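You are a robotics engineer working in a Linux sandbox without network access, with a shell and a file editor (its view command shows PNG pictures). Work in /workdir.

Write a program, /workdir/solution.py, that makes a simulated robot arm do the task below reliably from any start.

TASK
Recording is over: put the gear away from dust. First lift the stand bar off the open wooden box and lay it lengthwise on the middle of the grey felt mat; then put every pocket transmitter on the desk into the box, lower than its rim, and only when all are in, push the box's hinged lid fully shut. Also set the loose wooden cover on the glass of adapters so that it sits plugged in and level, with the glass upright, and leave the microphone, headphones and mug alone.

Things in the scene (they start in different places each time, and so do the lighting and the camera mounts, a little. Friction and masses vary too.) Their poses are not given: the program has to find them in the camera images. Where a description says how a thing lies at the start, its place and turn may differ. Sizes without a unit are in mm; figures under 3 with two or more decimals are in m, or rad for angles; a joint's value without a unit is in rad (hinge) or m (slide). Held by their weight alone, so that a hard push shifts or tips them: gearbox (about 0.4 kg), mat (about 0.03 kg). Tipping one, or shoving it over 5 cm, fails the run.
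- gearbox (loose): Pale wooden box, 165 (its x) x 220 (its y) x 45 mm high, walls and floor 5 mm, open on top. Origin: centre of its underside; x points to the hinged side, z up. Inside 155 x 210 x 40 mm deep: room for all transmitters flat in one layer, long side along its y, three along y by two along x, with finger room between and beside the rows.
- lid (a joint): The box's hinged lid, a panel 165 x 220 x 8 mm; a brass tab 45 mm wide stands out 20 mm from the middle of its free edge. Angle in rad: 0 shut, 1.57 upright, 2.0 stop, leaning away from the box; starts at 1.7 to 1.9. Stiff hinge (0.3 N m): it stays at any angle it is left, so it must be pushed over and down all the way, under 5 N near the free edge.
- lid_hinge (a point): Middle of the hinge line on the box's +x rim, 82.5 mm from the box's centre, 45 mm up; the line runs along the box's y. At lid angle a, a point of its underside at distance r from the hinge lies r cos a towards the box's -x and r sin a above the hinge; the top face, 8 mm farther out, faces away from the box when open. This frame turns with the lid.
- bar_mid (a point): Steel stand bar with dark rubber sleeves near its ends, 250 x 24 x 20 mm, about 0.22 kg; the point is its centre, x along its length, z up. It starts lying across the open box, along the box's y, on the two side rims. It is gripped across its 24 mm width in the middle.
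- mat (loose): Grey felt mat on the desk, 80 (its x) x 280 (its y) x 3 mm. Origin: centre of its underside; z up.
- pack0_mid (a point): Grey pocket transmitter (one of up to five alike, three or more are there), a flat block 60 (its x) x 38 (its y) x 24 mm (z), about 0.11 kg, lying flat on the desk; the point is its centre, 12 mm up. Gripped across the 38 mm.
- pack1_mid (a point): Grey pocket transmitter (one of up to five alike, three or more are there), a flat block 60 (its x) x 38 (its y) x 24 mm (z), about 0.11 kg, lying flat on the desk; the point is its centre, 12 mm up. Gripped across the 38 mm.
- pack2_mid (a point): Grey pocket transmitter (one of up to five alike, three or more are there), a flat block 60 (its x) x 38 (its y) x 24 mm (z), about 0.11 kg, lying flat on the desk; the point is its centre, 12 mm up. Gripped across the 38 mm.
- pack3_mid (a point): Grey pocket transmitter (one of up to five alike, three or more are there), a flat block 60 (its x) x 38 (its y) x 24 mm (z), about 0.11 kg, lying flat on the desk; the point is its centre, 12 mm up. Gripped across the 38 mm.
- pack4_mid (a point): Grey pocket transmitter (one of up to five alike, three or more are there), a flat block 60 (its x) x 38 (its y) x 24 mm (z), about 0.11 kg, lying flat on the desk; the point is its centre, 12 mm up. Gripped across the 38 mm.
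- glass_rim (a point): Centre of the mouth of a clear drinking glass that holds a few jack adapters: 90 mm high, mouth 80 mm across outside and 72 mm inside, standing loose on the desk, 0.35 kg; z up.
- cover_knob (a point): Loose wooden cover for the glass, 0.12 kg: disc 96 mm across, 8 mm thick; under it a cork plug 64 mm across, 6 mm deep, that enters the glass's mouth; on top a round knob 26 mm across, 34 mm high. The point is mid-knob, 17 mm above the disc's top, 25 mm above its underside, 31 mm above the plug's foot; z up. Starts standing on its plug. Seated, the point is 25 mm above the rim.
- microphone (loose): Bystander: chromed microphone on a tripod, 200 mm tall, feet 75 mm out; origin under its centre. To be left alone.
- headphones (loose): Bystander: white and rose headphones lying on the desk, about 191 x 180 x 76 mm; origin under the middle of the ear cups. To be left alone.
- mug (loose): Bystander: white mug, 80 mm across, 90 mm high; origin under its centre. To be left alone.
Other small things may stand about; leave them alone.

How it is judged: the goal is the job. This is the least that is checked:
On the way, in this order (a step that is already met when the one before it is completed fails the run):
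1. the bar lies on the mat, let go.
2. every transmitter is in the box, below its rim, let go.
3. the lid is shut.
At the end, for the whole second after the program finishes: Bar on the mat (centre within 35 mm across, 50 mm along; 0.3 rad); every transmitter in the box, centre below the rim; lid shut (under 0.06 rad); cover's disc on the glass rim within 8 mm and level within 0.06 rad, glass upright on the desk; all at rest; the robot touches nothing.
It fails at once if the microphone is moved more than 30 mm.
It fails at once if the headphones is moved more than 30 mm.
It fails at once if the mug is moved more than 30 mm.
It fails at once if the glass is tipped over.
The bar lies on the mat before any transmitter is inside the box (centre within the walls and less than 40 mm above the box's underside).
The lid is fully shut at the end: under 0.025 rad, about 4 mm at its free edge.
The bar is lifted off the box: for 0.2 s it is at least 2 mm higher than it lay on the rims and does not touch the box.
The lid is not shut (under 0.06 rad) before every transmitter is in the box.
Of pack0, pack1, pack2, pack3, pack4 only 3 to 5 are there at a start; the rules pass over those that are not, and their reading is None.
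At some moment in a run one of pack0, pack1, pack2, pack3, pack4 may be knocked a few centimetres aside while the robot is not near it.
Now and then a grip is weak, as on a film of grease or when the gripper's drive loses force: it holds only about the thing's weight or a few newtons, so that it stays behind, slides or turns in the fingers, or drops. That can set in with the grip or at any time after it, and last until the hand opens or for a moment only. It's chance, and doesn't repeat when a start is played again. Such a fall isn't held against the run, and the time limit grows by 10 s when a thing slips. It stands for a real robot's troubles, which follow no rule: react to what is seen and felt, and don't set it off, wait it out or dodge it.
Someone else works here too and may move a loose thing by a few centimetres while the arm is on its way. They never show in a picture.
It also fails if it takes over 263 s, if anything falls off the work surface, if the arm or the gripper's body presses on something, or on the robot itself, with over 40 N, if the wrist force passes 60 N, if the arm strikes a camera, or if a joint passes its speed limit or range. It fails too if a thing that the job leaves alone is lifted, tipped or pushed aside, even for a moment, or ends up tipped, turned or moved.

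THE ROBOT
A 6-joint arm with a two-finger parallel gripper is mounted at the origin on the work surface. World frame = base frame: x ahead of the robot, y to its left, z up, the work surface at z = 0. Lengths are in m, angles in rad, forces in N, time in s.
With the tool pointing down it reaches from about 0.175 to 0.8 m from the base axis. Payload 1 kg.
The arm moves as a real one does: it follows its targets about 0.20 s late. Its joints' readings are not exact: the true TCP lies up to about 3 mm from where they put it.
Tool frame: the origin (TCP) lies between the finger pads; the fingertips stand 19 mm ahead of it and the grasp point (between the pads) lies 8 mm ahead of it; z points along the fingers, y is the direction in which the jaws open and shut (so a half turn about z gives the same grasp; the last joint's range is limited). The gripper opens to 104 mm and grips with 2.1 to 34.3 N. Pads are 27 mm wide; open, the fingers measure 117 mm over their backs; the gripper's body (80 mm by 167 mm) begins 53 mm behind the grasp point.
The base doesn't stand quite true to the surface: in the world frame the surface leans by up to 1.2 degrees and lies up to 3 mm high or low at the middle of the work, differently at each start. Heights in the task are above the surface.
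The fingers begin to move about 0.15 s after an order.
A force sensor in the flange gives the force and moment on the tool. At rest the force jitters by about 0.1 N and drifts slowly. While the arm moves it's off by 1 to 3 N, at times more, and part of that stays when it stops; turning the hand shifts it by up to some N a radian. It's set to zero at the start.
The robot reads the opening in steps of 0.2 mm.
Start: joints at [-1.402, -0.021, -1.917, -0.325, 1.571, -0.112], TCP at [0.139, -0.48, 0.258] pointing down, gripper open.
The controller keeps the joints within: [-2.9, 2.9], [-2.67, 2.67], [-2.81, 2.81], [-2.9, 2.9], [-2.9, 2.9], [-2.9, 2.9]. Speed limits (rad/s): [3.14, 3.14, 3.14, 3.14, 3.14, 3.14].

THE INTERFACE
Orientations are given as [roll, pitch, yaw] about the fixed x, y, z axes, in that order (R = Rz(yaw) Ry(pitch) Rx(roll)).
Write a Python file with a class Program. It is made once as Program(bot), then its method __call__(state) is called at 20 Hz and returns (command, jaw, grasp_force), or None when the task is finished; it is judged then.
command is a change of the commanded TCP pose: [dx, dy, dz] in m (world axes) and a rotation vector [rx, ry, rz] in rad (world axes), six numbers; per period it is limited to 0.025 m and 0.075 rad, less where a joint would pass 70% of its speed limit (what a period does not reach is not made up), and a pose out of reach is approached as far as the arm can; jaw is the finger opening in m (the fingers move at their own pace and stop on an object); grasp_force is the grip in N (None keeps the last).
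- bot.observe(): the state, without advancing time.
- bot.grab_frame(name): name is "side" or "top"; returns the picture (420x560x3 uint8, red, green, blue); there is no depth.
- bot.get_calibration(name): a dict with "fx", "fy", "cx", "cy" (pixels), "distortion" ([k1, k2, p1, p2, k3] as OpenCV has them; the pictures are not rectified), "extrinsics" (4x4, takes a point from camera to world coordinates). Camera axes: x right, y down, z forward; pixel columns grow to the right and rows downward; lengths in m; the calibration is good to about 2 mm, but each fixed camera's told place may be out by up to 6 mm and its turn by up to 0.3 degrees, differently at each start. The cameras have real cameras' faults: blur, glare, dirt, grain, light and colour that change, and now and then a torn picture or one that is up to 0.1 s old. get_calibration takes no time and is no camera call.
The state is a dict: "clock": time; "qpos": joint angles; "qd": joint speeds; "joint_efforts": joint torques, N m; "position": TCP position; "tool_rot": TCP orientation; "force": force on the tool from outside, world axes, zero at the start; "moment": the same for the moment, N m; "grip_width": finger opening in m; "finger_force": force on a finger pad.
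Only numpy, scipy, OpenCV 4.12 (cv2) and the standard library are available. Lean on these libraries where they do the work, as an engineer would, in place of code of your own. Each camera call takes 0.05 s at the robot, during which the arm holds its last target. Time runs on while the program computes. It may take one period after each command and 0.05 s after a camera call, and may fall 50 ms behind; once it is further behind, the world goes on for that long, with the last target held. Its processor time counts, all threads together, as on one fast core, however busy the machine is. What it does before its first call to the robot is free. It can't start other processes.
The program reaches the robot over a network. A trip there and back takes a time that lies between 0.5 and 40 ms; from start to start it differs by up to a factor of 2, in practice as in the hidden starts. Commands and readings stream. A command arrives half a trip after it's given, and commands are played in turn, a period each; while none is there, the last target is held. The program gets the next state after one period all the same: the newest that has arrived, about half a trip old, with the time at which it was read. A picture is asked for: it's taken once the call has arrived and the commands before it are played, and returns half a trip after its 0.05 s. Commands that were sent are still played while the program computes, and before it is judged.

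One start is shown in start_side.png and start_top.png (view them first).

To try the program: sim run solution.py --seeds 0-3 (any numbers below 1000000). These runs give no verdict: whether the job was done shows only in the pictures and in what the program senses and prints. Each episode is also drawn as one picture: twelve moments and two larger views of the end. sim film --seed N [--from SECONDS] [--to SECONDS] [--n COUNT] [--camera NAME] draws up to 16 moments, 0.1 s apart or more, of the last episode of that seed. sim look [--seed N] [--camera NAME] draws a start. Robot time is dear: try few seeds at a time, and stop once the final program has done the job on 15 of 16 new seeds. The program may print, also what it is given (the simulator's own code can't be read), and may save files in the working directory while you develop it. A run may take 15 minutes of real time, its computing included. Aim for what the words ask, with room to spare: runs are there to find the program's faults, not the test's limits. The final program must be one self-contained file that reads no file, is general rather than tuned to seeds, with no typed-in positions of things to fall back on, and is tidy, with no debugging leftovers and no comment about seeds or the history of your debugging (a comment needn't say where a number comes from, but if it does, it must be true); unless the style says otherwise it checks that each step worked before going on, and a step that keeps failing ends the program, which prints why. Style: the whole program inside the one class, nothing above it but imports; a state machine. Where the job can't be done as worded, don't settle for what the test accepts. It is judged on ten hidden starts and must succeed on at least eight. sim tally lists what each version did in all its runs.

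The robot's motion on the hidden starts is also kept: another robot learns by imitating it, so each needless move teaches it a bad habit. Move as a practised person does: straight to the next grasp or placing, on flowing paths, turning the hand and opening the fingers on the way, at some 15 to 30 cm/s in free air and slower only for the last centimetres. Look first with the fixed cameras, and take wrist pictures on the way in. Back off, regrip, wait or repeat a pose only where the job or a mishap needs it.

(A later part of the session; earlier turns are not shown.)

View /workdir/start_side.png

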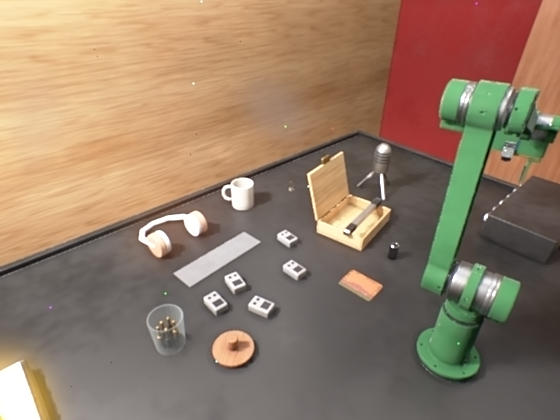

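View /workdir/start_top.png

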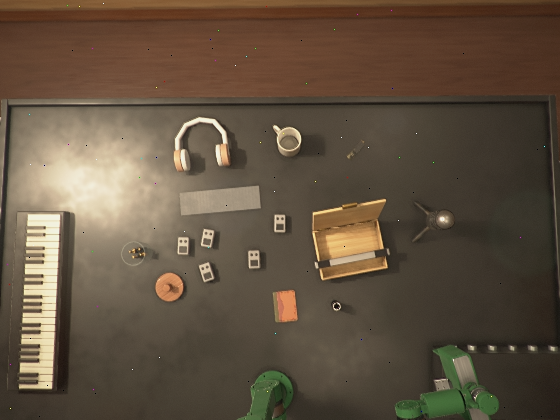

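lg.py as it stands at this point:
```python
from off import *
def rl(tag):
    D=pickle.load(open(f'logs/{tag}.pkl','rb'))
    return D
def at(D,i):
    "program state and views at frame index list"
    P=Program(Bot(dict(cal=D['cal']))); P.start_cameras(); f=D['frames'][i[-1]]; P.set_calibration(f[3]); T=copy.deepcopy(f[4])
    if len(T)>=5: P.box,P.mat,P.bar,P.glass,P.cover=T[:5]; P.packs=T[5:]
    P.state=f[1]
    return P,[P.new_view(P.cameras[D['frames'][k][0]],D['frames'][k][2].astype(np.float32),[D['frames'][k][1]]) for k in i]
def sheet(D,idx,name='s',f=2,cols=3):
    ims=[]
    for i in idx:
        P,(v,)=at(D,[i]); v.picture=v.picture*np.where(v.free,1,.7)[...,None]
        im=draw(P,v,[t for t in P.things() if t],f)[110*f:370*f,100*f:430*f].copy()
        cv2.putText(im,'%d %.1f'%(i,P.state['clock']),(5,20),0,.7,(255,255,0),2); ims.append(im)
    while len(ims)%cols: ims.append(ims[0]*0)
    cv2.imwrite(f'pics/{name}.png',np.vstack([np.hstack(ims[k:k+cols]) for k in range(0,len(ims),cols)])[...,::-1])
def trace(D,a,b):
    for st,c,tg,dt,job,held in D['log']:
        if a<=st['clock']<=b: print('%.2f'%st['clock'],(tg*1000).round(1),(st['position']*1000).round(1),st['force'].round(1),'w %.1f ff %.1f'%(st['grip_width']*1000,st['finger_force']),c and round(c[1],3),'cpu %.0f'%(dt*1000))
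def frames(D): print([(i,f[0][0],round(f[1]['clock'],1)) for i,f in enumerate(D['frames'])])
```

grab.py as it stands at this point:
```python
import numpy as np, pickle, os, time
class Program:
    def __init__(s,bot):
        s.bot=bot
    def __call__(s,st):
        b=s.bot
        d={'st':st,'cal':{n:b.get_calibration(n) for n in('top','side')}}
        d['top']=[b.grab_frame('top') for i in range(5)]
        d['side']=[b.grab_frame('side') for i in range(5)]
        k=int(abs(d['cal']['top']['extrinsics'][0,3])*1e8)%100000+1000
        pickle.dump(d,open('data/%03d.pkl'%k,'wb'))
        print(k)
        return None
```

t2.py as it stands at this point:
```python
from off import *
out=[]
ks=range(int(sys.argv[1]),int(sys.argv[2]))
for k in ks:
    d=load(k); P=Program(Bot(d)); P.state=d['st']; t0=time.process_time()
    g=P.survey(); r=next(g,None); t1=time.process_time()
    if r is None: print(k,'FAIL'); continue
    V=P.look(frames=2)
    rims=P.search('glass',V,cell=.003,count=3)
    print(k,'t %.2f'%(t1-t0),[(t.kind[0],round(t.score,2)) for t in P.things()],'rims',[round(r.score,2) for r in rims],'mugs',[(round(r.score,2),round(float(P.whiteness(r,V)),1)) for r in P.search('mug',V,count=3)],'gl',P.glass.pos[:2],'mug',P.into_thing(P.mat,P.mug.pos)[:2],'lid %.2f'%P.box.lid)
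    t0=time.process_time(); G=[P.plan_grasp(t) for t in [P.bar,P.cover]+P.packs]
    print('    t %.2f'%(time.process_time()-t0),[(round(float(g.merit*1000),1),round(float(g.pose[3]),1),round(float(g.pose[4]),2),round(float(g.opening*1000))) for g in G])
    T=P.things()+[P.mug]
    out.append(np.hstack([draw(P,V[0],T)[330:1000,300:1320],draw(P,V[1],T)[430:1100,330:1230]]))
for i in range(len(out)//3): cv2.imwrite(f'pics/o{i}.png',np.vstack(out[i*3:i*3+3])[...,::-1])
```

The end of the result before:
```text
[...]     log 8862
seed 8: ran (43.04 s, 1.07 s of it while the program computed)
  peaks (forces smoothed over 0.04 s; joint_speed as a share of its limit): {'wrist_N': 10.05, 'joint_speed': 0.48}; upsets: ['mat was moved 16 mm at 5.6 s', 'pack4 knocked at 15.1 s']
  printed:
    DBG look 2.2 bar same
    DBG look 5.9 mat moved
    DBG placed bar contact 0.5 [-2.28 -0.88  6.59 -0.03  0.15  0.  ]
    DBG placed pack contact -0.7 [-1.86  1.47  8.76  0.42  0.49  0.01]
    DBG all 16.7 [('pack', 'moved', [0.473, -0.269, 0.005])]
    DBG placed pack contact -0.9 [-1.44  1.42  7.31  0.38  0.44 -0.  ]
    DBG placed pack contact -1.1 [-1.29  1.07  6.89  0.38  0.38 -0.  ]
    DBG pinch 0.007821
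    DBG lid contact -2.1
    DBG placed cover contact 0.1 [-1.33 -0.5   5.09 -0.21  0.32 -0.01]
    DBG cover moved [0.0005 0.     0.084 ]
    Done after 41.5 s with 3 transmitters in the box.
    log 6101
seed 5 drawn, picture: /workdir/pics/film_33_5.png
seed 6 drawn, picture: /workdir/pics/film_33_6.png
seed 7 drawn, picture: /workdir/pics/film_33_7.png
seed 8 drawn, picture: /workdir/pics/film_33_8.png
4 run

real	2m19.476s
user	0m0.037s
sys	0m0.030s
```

```bash
cd /workdir; cat > t3.py <<'E'
from lg import *
def parts(P,t,v):
    E=P.edges(t,v.cam); o=[]; f=P.edges
    for grp in ([0],[1,2],[3]):
        P.edges=lambda th,c:[f(th,c)[i] for i in grp]
        o.append(P.candidates(t,[v],.003,[t.yaw])[0].score*min(1,1)); 
    P.edges=f; return o
A=[]
for k in range(24):
    d=load(k); P=Program(Bot(d)); P.state=d['st']; next(P.survey()); V=P.look(); A.append([parts(P,P.bar,v) for v in V])
A=np.array(A); print(A.reshape(24,6).T.round(1))
E
python3 t3.py; python3 - <<'E'
from lg import *
D=rl('8862');frames(D);n=len(D['frames'])
for i in (n-7,n-5,n-1):
  for idx in ([i-1,i],):
    if i==n-1: idx=[n-3,n-1]
    if i==n-5: idx=[i]
    P,V=at(D,idx); print(i,[v.cam.name for v in V],P.calibration*1000,P.measured_pose()[:3]*1000)
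    for t in (P.cover,P.glass):
        print('  ',t.kind,t.pos*1000,list(t.marks))
        for vs in [[v] for v in V]+[V]:
            o=copy.copy(t); P.fit(o,vs); print('      ',o.pos*1000,{k:round(float(m.support),2) for k,m in o.marks.items()})
sheet(D,[n-7,n-6,n-5,n-3,n-1,14],f=3,cols=2)
E
```

View /workdir/pics/s.png

```text
[[ 1.   1.   0.6  0.5  0.9  0.9  0.7  1.   1.   0.6  0.9  0.8  1.   0.9  0.9  1.   0.7  0.9  0.9  0.8  1.   1.   1.   1. ]
 [ 1.   1.   0.9  0.9  0.9  0.8  0.9  0.9  0.9  0.8  0.8  0.9  0.8  0.8  0.8  0.8  0.7  0.9  0.9  0.9  0.8  0.9  0.9  0.9]
 [ 0.8  0.9  0.7  0.5  0.9  0.9  0.7  0.8  0.9  0.6  0.8  0.7  0.8  0.7  0.8  0.8  0.8  0.9  0.8  0.8  0.9  0.9  0.9  0.9]
 [ 0.9  0.1  0.5  0.5  0.5  0.7 -0.   0.5  0.5  1.   0.1  0.1  0.9  0.5  1.   1.   0.8 -0.1  1.   0.9  0.4  0.3  0.5  0.1]
 [ 0.3  0.6  0.2  0.2  0.2  0.2  0.3  0.3  0.3  0.3  0.2  0.2  0.3  0.3  0.4  0.2  0.4  0.2  0.1  0.3  0.3  0.2  0.4  0.2]
 [ 0.8  0.8  0.8  0.8  0.7  0.1  0.7  0.7  0.8  0.9  0.7  0.9  0.7  0.8  0.8  0.8  0.8  0.8  0.2  0.8  0.8  0.7  0.8  0.8]]
[(0, 't', 0.1), (1, 't', 0.1), (2, 's', 0.2), (3, 's', 0.2), (4, 's', 3.0), (5, 't', 3.9), (6, 's', 3.9), (7, 's', 5.6), (8, 't', 6.9), (9, 's', 7.0), (10, 's', 8.6), (11, 't', 9.6), (12, 's', 9.6), (13, 's', 11.3), (14, 't', 12.6), (15, 's', 12.7), (16, 's', 14.4), (17, 't', 15.4), (18, 's', 15.5), (19, 's', 16.9), (20, 't', 18.2), (21, 's', 18.2), (22, 's', 20.1), (23, 't', 21.0), (24, 's', 21.1), (25, 's', 22.7), (26, 't', 24.0), (27, 's', 24.1), (28, 's', 26.3), (29, 't', 27.3), (30, 's', 27.4), (31, 's', 29.7), (32, 't', 30.9), (33, 's', 31.0), (34, 's', 33.1), (35, 's', 39.3), (36, 't', 40.5), (37, 's', 40.6), (38, 's', 41.7), (39, 't', 44.5), (40, 't', 44.6), (41, 's', 44.7), (42, 's', 44.7)]
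36 ['side', 'top'] [ 1.194  0.646 -0.77  -0.132  1.177 -2.024 -1.143 -4.847  0.04  -0.88   2.126 -1.261  0.548 11.475 -9.35 ] [460.17  357.189  41.426]
   cover [458.49 357.75   0.  ] ['top', 'side']
       [457.629 358.06    0.   ] {'side': 0.88}
       [457.418 358.691   0.   ] {'top': 0.26}
       [457.517 358.134   0.   ] {'side': 0.88, 'top': 0.26}
   glass [488.418 504.725   0.   ] ['top', 'side']
       [492.32  503.476   0.   ] {'side': 0.6}
       [487.844 504.817   0.   ] {'top': 0.58}
       [489.723 504.08    0.   ] {'side': 0.6, 'top': 0.58}
38 ['side'] [ 1.213  0.688 -1.036 -0.203  1.139 -2.156 -0.739 -5.611  0.078 -0.384  2.084 -1.276  0.66  11.892 -9.182] [485.341 463.438 164.347]
   cover [457.978 357.657   0.   ] ['top', 'side']
       [457.978 357.657   0.   ] {}
       [457.978 357.657   0.   ] {}
   glass [488.503 504.394   0.   ] ['top', 'side']
       [493.08  502.575   0.   ] {'side': 0.49}
       [493.08  502.575   0.   ] {'side': 0.49}
42 ['top', 'side'] [ 1.213  0.688 -1.036 -0.203  1.139 -2.156 -0.739 -5.611  0.078 -0.384  2.084 -1.276  0.66  11.892 -9.182] [424.593 432.007 205.838]
   cover [491.266 504.567  84.   ] []
       [491.516 505.017  84.   ] {'top': 0.71}
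       [490.235 505.53   84.   ] {'side': 0.81}
       [491.565 504.911  84.   ] {'top': 0.71, 'side': 0.81}
   glass [488.503 504.394   0.   ] ['top', 'side']
       [490.903 505.223   0.   ] {'top': 0.3}
       [492.784 503.556   0.   ] {'side': 0.47}
       [492.03  504.193   0.   ] {'top': 0.3, 'side': 0.47}
```

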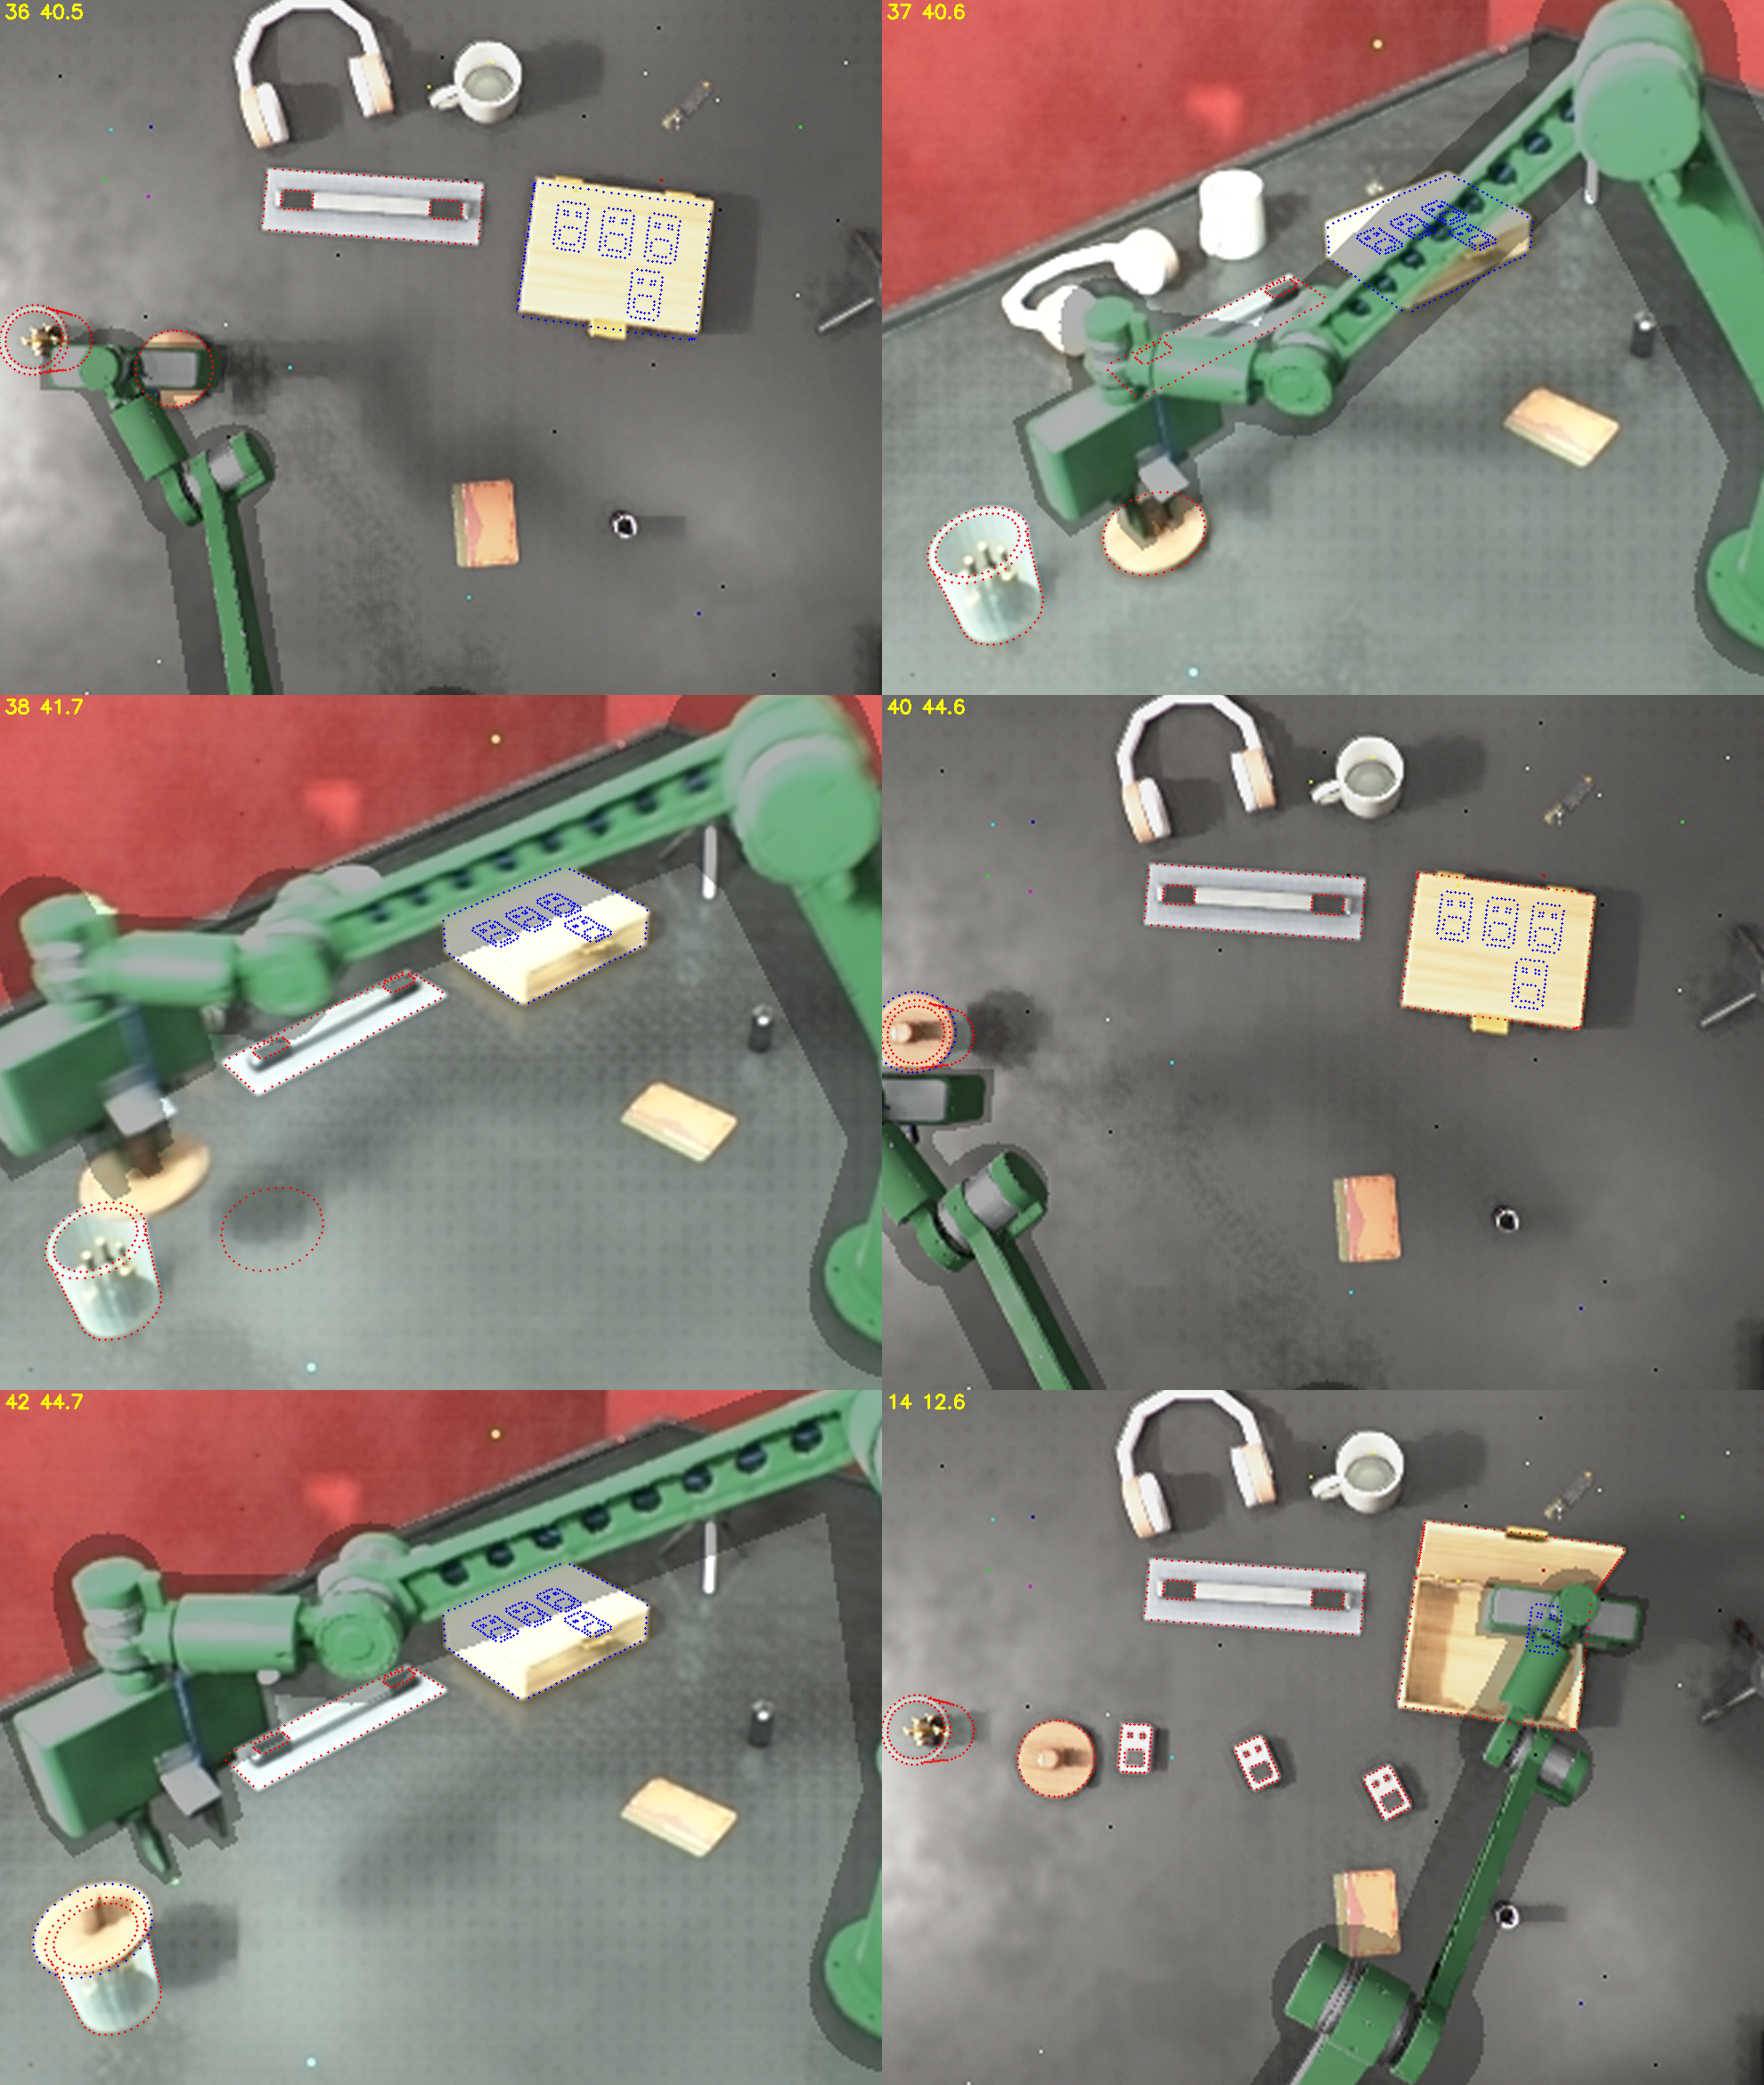

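```bash
cd /workdir; cat > t4.py <<'E'
from lg import *
for tag in ('8862','8949','6101','4829'):
    D=rl(tag); L=D['log']; o=[]
    for i in range(3,len(L)-1):
        if L[i][0]['finger_force']>20 and L[i-1][0]['finger_force']<20: o.append((L[i][0]['position']-L[i-1][2])*1000)
    print(tag,np.array(o).round(1).tolist())
R=[]
for k in range(24):
    d=load(k); P=Program(Bot(d)); P.state=d['st']; f=P.fit
    P.fit=lambda t,v,learn=False:f(t,v,learn and t.kind not in('glass','cover'))
    next(P.survey()); V=P.look(frames=3); r=[]
    for t in (P.glass,P.cover):
        q=[]
        for v in V:
            o=copy.copy(t); ok=f(o,[v]); q.append(o.pos[:2] if ok else np.full(2,np.nan))
        r+=list(q[1]-q[0])
    R.append(r)
R=np.array(R)*1000; print(R.T.round(1)); print(np.nanmean(R,0),np.nanstd(R,0))
E
python3 t4.py
```

```text
8862 [[-0.2, 0.2, -0.3], [-0.3, -0.1, -0.2], [-0.3, -0.4, -0.2], [-0.3, -0.4, -0.2], [-0.4, -0.2, -0.2], [-0.4, -0.4, -0.2], [1.7, -0.6, 0.4]]
8949 [[0.2, 0.6, -0.2], [-0.2, 0.4, -0.2], [-0.3, -0.6, -0.2], [-0.1, -0.5, 0.0], [-0.3, -0.5, -0.2], [-0.4, -0.2, -0.2], [-0.4, -0.4, -0.3], [-0.3, -0.4, -0.2]]
6101 [[0.8, 1.1, -0.2], [-0.3, -0.2, -0.2], [0.0, -0.3, 0.0], [-0.3, -0.3, -0.2], [-0.3, -0.5, -0.3], [-0.3, -0.4, -0.2]]
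4829 [[-0.3, -0.6, -0.1], [-0.3, -0.5, -0.2], [-0.2, -1.0, -0.2], [-0.2, -1.1, -0.2], [-0.4, -0.2, -0.2], [-0.4, -0.4, -0.2], [1.4, -0.7, 0.2]]
[[ 2.5  0.2  2.6  2.4  2.4  2.6  3.8  4.7  1.6  1.8  3.3  2.   1.5  2.6  3.2  3.2  1.8  2.1  2.2  2.6  0.3  1.3  2.5  nan]
 [-3.1 -0.8 -2.6 -2.  -3.5 -2.4 -1.3 -1.7 -1.4 -2.3 -2.1 -1.8 -1.4 -2.4 -2.9 -1.9 -1.8 -0.7 -1.  -3.  -1.3 -3.4 -2.1  nan]
 [ 1.8  1.4  1.3  1.2  2.   4.   3.3  2.2  1.9  1.8  2.4  3.1  1.1  2.3  2.2  2.7  1.7  2.4  2.7  1.8  1.5  2.2  0.7  0.7]
 [-2.5 -2.7 -2.2 -0.8 -2.2 -3.2 -0.3  0.4 -3.  -2.5 -2.6 -2.  -2.4 -1.9 -2.7 -1.8 -1.9 -2.2  2.8 -1.  -1.8 -2.2 -1.3 -1.7]]
[ 2.307 -2.034  2.019 -1.736] [0.978 0.77  0.782 1.255]
```

```bash
cd /workdir; (sim run grab.py --seeds 100-123 >/dev/null; cd data; i=24; for f in $(ls | grep -E '^[0-9]{4,}\.pkl'); do mv $f $(printf %03d.pkl $i); i=$((i+1)); done; ls | wc -l); cat > t5.py <<'E'
from lg import *
S=[]
for k in range(48):
    d=load(k); P=Program(Bot(d)); P.state=d['st']; f=P.fit
    P.fit=lambda t,v,learn=False:f(t,v,learn and t.kind not in('glass','cover'))
    if next(P.survey(),None) is None: print('fail',k); continue
    del P.fit; S.append((P,P.look(frames=3)))
def test(name,kind,fn):
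    R=[];sc=[]
    for P,V in S:
        P.edges=lambda t,cam:fn(P,P.into_thing(t,P.to_desk(cam.eye))); q=[]; t=getattr(P,kind)
        for v in V:
            o=copy.copy(t); ok=P.fit(o,[v]); q.append(o.pos[:2] if ok else np.full(2,np.nan))
        R.append(q[1]-q[0]); del P.edges
    R=np.array(R)*1000; print(name,np.nanmean(R,0),np.nanstd(R,0),np.isnan(R[:,0]).sum(),np.nanmax(np.linalg.norm(R-np.nanmean(R,0),axis=1)))
def glass(h,base,ri=.0345):
    def fn(P,eye):
        o=[("grey",*P.along(P.circle(.0415,h),.006),False),("grey",*P.along(P.circle(ri,h)[::-1],.006),False)]
        if base:
            p,d=P.along(P.silhouette(np.r_[P.circle(base,0),P.circle(.04,.09)],eye),.006); m=p[:,2]<.085; o.append(("grey",p[m],d[m],False))
        return o
    return fn
for h,b in((.09,.036),(.09,0),(.092,0),(.09,.034),(.092,.036),(.092,.035),(.093,.036)): test(f'glass {h} {b}','glass',glass(h,b))
for ch in('warm','wood'):
  for lo in(.006,.01,.0135): test(f'cover {ch} {lo}','cover',lambda P,eye:[(ch,*P.along(P.silhouette(np.r_[P.circle(.048,lo),P.circle(.048,.014)],eye),.006),False)])
E
python3 t5.py; python3 t2.py 24 48 | sed 's/mugs.*gl/gl/'
```

```text
48
glass 0.09 0.036 [ 2.391 -1.882] [0.932 0.791] 1 2.452271971393682
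glass 0.09 0 [ 0.555 -1.029] [0.743 0.921] 0 2.565643931707908
glass 0.092 0 [-1.434  0.479] [0.759 0.965] 0 2.665421747590382
glass 0.09 0.034 [ 1.491 -1.445] [0.751 0.794] 0 2.8790454382251744
glass 0.092 0.036 [-0.074 -0.219] [1.126 0.9  ] 1 2.878134716627795
glass 0.092 0.035 [-0.057 -0.134] [1.013 0.823] 1 2.6361673996439525
glass 0.093 0.036 [-1.368  0.625] [1.023 0.966] 1 3.0114657489951555
cover warm 0.006 [ 1.958 -1.694] [0.818 1.034] 0 4.606337646114023
cover warm 0.01 [ 0.347 -0.401] [0.714 1.094] 0 5.487044430059507
cover warm 0.0135 [-0.889  0.627] [1.081 1.025] 0 5.594861074555067
cover wood 0.006 [ 2.782 -2.823] [0.65  0.761] 0 1.8530300231118806
cover wood 0.01 [ 1.322 -1.614] [0.611 0.686] 0 1.7363535875292377
cover wood 0.0135 [ 0.165 -0.628] [0.541 0.65 ] 0 1.7461579091175803
24 t 0.79 [('b', 0.93), ('m', 0.95), ('b', 0.77), ('g', 0.62), ('c', 0.99), ('p', 0.92), ('p', 0.87), ('p', 0.81), ('p', 0.8), ('p', 0.77)] rims [0.64, 0.27, 0.26] gl [0.605 0.307] mug [ 0.257 -0.054] lid 1.90
    t 0.15 [(11.4, -1.6, 0.0, 68), (18.7, 0.0, 0.0, 60), (8.1, 0.3, 0.0, 64), (8.7, -0.3, 0.0, 64), (8.7, -0.3, 0.0, 64), (7.8, 0.4, 0.0, 64), (8.7, -0.4, 0.0, 64)]
25 t 0.65 [('b', 0.95), ('m', 0.95), ('b', 0.64), ('g', 0.64), ('c', 0.98), ('p', 0.9), ('p', 0.86), ('p', 0.84), ('p', 0.83), ('p', 0.79)] rims [0.65, 0.56, 0.29] gl [0.505 0.424] mug [ 0.15  -0.153] lid 1.82
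    t 0.15 [(11.7, -1.6, 0.0, 56), (18.7, 0.0, 0.0, 60), (4.9, -1.7, 0.0, 86), (7.6, 0.5, 0.0, 64), (8.3, 0.2, 0.0, 64), (8.8, -0.1, 0.0, 64), (8.0, 0.3, 0.0, 64)]
26 t 0.68 [('b', 0.92), ('m', 0.96), ('b', 0.66), ('g', 0.57), ('c', 0.99), ('p', 0.96), ('p', 0.94), ('p', 0.93), ('p', 0.84)] rims [0.56, 0.55, 0.29] gl [0.629 0.341] mug [ 0.14  -0.212] lid 1.79
    t 0.12 [(10.7, -1.7, 0.0, 92), (18.7, 0.0, 0.0, 60), (8.4, 0.0, 0.0, 64), (8.5, 0.0, 0.0, 64), (8.4, 0.0, 0.0, 64), (8.0, 0.3, 0.0, 64)]
27 t 0.66 [('b', 0.94), ('m', 0.97), ('b', 0.68), ('g', 0.72), ('c', 0.99), ('p', 0.97), ('p', 0.92), ('p', 0.91), ('p', 0.88), ('p', 0.81)] rims [0.7, 0.51, 0.31] gl [0.554 0.459] mug [ 0.243 -0.256] lid 1.74
    t 0.13 [(11.9, -1.4, 0.0, 56), (18.7, -0.0, 0.0, 60), (8.6, 0.0, 0.0, 64), (8.6, -0.3, 0.0, 64), (8.6, -0.0, 0.0, 64), (8.6, -0.1, 0.0, 64), (8.2, 0.3, 0.0, 64)]
28 t 0.62 [('b', 0.95), ('m', 0.99), ('b', 0.63), ('g', 0.61), ('c', 0.99), ('p', 0.96), ('p', 0.9), ('p', 0.89), ('p', 0.77)] rims [0.64, 0.62, 0.32] gl [0.451 0.432] mug [ 0.137 -0.1  ] lid 1.85
    t 0.12 [(11.2, -1.7, 0.0, 68), (18.7, 0.0, 0.0, 60), (8.5, 0.0, 0.0, 64), (8.8, -0.2, 0.0, 64), (8.5, 0.0, 0.0, 64), (7.4, 0.2, 0.0, 64)]
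29 t 0.60 [('b', 0.92), ('m', 0.97), ('b', 0.59), ('g', 0.57), ('c', 0.96), ('p', 0.81), ('p', 0.8), ('p', 0.78)] rims [0.54, 0.32, 0.26] gl [0.451 0.305] mug [ 0.27 -0.26] lid 1.88
    t 0.10 [(11.8, -1.5, 0.0, 56), (18.7, -0.0, 0.0, 60), (8.0, 0.4, 0.0, 64), (8.6, -0.4, 0.0, 64), (5.4, -0.3, -0.25, 64)]
30 t 0.66 [('b', 0.88), ('m', 0.99), ('b', 0.61), ('g', 0.6), ('c', 0.99), ('p', 0.86), ('p', 0.86), ('p', 0.78), ('p', 0.75)] rims [0.6, 0.56, 0.33] gl [0.488 0.368] mug [ 0.172 -0.212] lid 1.88
    t 0.11 [(11.6, -1.7, 0.0, 56), (18.7, 0.0, 0.0, 60), (8.7, -0.1, 0.0, 64), (8.4, 0.1, 0.0, 64), (7.8, 0.4, 0.0, 64), (8.9, -0.3, 0.0, 64)]
31 t 0.65 [('b', 0.88), ('m', 0.88), ('b', 0.61), ('g', 0.5), ('c', 0.98), ('p', 0.9), ('p', 0.9), ('p', 0.88), ('p', 0.86), ('p', 0.86)] rims [0.54, 0.51, 0.22] gl [0.579 0.345] mug [ 0.132 -0.083] lid 1.78
    t 0.16 [(10.9, -1.5, 0.0, 92), (18.7, 0.0, 0.0, 60), (8.6, -0.0, 0.0, 64), (8.4, 0.2, 0.0, 64), (8.6, 0.0, 0.0, 64), (8.6, 0.1, 0.0, 64), (8.6, 0.0, 0.0, 64)]
32 t 0.67 [('b', 0.95), ('m', 0.99), ('b', 0.6), ('g', 0.75), ('c', 1.0), ('p', 0.9), ('p', 0.86), ('p', 0.85)] rims [0.73, 0.51, 0.31] gl [0.508 0.411] mug [ 0.123 -0.099] lid 1.78
    t 0.14 [(11.3, -1.4, 0.0, 68), (18.7, 0.0, 0.0, 60), (8.6, 0.1, 0.0, 64), (8.6, -0.1, 0.0, 64), (2.7, -2.3, -0.25, 86)]
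33 t 0.62 [('b', 0.96), ('m', 0.99), ('b', 0.59), ('g', 0.66), ('c', 0.96), ('p', 0.86), ('p', 0.79), ('p', 0.77)] rims [0.69, 0.22, 0.21] gl [0.647 0.296] mug [ 0.129 -0.106] lid 1.72
    t 0.09 [(11.7, -1.6, 0.0, 56), (18.7, 0.0, 0.0, 60), (8.2, 0.2, 0.0, 64), (8.7, -0.4, 0.0, 64), (7.9, 0.4, 0.0, 64)]
34 t 0.70 [('b', 0.93), ('m', 0.94), ('b', 0.73), ('g', 0.72), ('c', 0.98), ('p', 0.93), ('p', 0.88), ('p', 0.83), ('p', 0.83), ('p', 0.81)] rims [0.67, 0.52, 0.28] gl [0.544 0.469] mug [ 0.153 -0.285] lid 1.75
    t 0.15 [(11.6, -1.6, 0.0, 56), (18.7, -0.0, 0.0, 60), (8.5, 0.1, 0.0, 64), (8.8, -0.6, 0.0, 64), (8.4, 0.1, 0.0, 64), (8.7, -0.0, 0.0, 64), (8.8, -0.6, 0.0, 64)]
35 t 0.61 [('b', 0.93), ('m', 0.84), ('b', 0.76), ('g', 0.48), ('c', 0.99), ('p', 0.89), ('p', 0.87), ('p', 0.84), ('p', 0.79)] rims [0.6, 0.5, 0.25] gl [0.588 0.319] mug [ 0.12  -0.093] lid 1.87
    t 0.11 [(11.9, -1.4, 0.0, 56), (18.7, 0.0, 0.0, 60), (8.5, -0.2, 0.0, 64), (8.5, -0.3, 0.0, 64), (8.2, 0.4, 0.0, 64), (8.5, -0.3, 0.0, 64)]
36 t 0.61 [('b', 0.84), ('m', 0.94), ('b', 0.7), ('g', 0.62), ('c', 0.98), ('p', 0.9), ('p', 0.88), ('p', 0.86), ('p', 0.86), ('p', 0.83)] rims [0.65, 0.31, 0.28] gl [0.53  0.484] mug [ 0.206 -0.238] lid 1.78
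    t 0.15 [(11.6, -1.7, 0.0, 56), (18.7, 0.0, 0.0, 60), (8.7, -0.1, 0.0, 64), (7.7, 0.5, 0.0, 64), (8.8, -0.2, 0.0, 64), (7.4, 0.6, 0.0, 64), (8.4, 0.1, 0.0, 64)]
37 t 0.61 [('b', 0.92), ('m', 0.78), ('b', 0.62), ('g', 0.71), ('c', 0.98), ('p', 0.93), ('p', 0.88), ('p', 0.75)] rims [0.71, 0.36, 0.25] gl [0.491 0.461] mug [ 0.142 -0.243] lid 1.82
    t 0.10 [(11.5, -1.8, 0.0, 56), (18.0, -0.7, 0.0, 60), (8.4, 0.0, 0.0, 64), (6.5, 0.0, 0.25, 64), (7.6, 0.5, 0.0, 64)]
38 t 0.62 [('b', 0.92), ('m', 0.99), ('b', 0.76), ('g', 0.61), ('c', 0.99), ('p', 0.96), ('p', 0.9), ('p', 0.86), ('p', 0.86), ('p', 0.79)] rims [0.59, 0.53, 0.33] gl [0.52  0.451] mug [ 0.118 -0.125] lid 1.81
    t 0.14 [(11.6, -1.6, 0.0, 56), (18.7, 0.0, 0.0, 60), (8.6, 0.0, 0.0, 64), (8.5, 0.1, 0.0, 64), (8.3, 0.2, 0.0, 64), (8.8, -0.1, 0.0, 64), (8.0, 0.3, 0.0, 64)]
39 t 0.60 [('b', 0.9), ('m', 0.97), ('b', 0.54), ('g', 0.66), ('c', 0.98), ('p', 0.83), ('p', 0.79), ('p', 0.78)] rims [0.63, 0.42, 0.24] gl [0.484 0.299] mug [ 0.221 -0.074] lid 1.78
    t 0.09 [(11.7, -1.6, 0.0, 56), (18.7, -0.0, 0.0, 60), (8.7, -0.4, 0.0, 64), (8.7, -0.3, 0.0, 64), (7.7, 0.5, 0.0, 64)]
40 t 0.62 [('b', 0.94), ('m', 0.95), ('b', 0.67), ('g', 0.61), ('c', 1.0), ('p', 0.88), ('p', 0.88), ('p', 0.86), ('p', 0.79)] rims [0.6, 0.39, 0.27] gl [0.531 0.332] mug [ 0.117 -0.199] lid 1.82
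    t 0.13 [(11.3, -1.8, 0.0, 56), (18.7, 0.0, 0.0, 60), (8.9, -0.7, 0.0, 64), (6.1, -0.3, 0.25, 64), (8.9, -0.2, 0.0, 64), (7.5, 0.6, 0.0, 64)]
41 t 0.64 [('b', 0.94), ('m', 0.98), ('b', 0.64), ('g', 0.68), ('c', 0.99), ('p', 0.96), ('p', 0.88), ('p', 0.88), ('p', 0.88), ('p', 0.78)] rims [0.71, 0.56, 0.29] gl [0.548 0.426] mug [ 0.196 -0.179] lid 1.86
    t 0.15 [(11.7, -1.6, 0.0, 56), (18.0, 0.2, 0.0, 60), (8.7, -0.0, 0.0, 64), (8.7, -0.0, 0.0, 64), (8.7, -0.1, 0.0, 64), (8.7, -0.6, 0.0, 64), (8.7, -0.1, 0.0, 64)]
42 t 0.64 [('b', 0.93), ('m', 0.99), ('b', 0.74), ('g', 0.69), ('c', 0.99), ('p', 0.93), ('p', 0.85), ('p', 0.79), ('p', 0.78)] rims [0.69, 0.61, 0.32] gl [0.63  0.257] mug [ 0.122 -0.03 ] lid 1.86
    t 0.12 [(11.8, -1.5, 0.0, 56), (18.7, -0.0, 0.0, 60), (8.6, -0.1, 0.0, 64), (8.6, -0.1, 0.0, 64), (8.6, -0.3, 0.0, 64), (7.5, 0.6, 0.0, 64)]
43 t 0.64 [('b', 0.94), ('m', 0.92), ('b', 0.66), ('g', 0.4), ('c', 0.99), ('p', 0.92), ('p', 0.84), ('p', 0.81), ('p', 0.77)] rims [0.42, 0.32, 0.25] gl [0.486 0.496] mug [ 0.11  -0.087] lid 1.77
    t 0.12 [(11.7, -1.6, 0.0, 56), (18.7, -0.0, 0.0, 60), (8.8, -0.3, 0.0, 64), (8.8, -0.2, 0.0, 64), (7.3, 0.7, 0.0, 64), (7.1, 0.4, 0.0, 64)]
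44 t 0.64 [('b', 0.94), ('m', 0.99), ('b', 0.67), ('g', 0.58), ('c', 1.0), ('p', 0.93), ('p', 0.9), ('p', 0.86), ('p', 0.81)] rims [0.59, 0.41, 0.27] gl [0.449 0.358] mug [ 0.26  -0.171] lid 1.75
    t 0.11 [(11.3, -1.6, 0.0, 68), (18.7, -0.0, 0.0, 60), (8.8, -0.5, 0.0, 64), (6.9, -2.2, 0.0, 64), (7.2, 0.7, 0.0, 64), (8.8, -0.4, 0.0, 64)]
45 t 0.64 [('b', 0.94), ('m', 0.96), ('b', 0.68), ('g', 0.58), ('c', 1.0), ('p', 0.94), ('p', 0.89), ('p', 0.88), ('p', 0.85)] rims [0.58, 0.38, 0.26] gl [0.512 0.383] mug [ 0.135 -0.076] lid 1.80
    t 0.13 [(11.7, -1.5, 0.0, 56), (18.7, 0.0, 0.0, 60), (8.6, 0.1, 0.0, 64), (8.1, 0.3, 0.0, 64), (7.7, 0.5, 0.0, 64), (8.4, -0.6, 0.0, 64)]
46 t 0.61 [('b', 0.93), ('m', 0.97), ('b', 0.62), ('g', 0.73), ('c', 0.99), ('p', 0.84), ('p', 0.81), ('p', 0.81)] rims [0.72, 0.3, 0.29] gl [0.523 0.431] mug [ 0.125 -0.13 ] lid 1.88
    t 0.11 [(11.6, -1.4, 0.0, 68), (17.7, -1.0, 0.0, 60), (8.6, -0.3, 0.0, 64), (8.6, -0.1, 0.0, 64), (8.6, -0.3, 0.0, 64)]
47 t 0.61 [('b', 0.91), ('m', 0.99), ('b', 0.69), ('g', 0.67), ('c', 0.99), ('p', 0.89), ('p', 0.88), ('p', 0.85)] rims [0.68, 0.56, 0.32] gl [0.556 0.328] mug [ 0.181 -0.183] lid 1.76
    t 0.09 [(11.7, -1.6, 0.0, 56), (18.7, 0.0, 0.0, 60), (8.7, -0.1, 0.0, 64), (7.3, 0.7, 0.0, 64), (8.7, -0.7, 0.0, 64)]
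```

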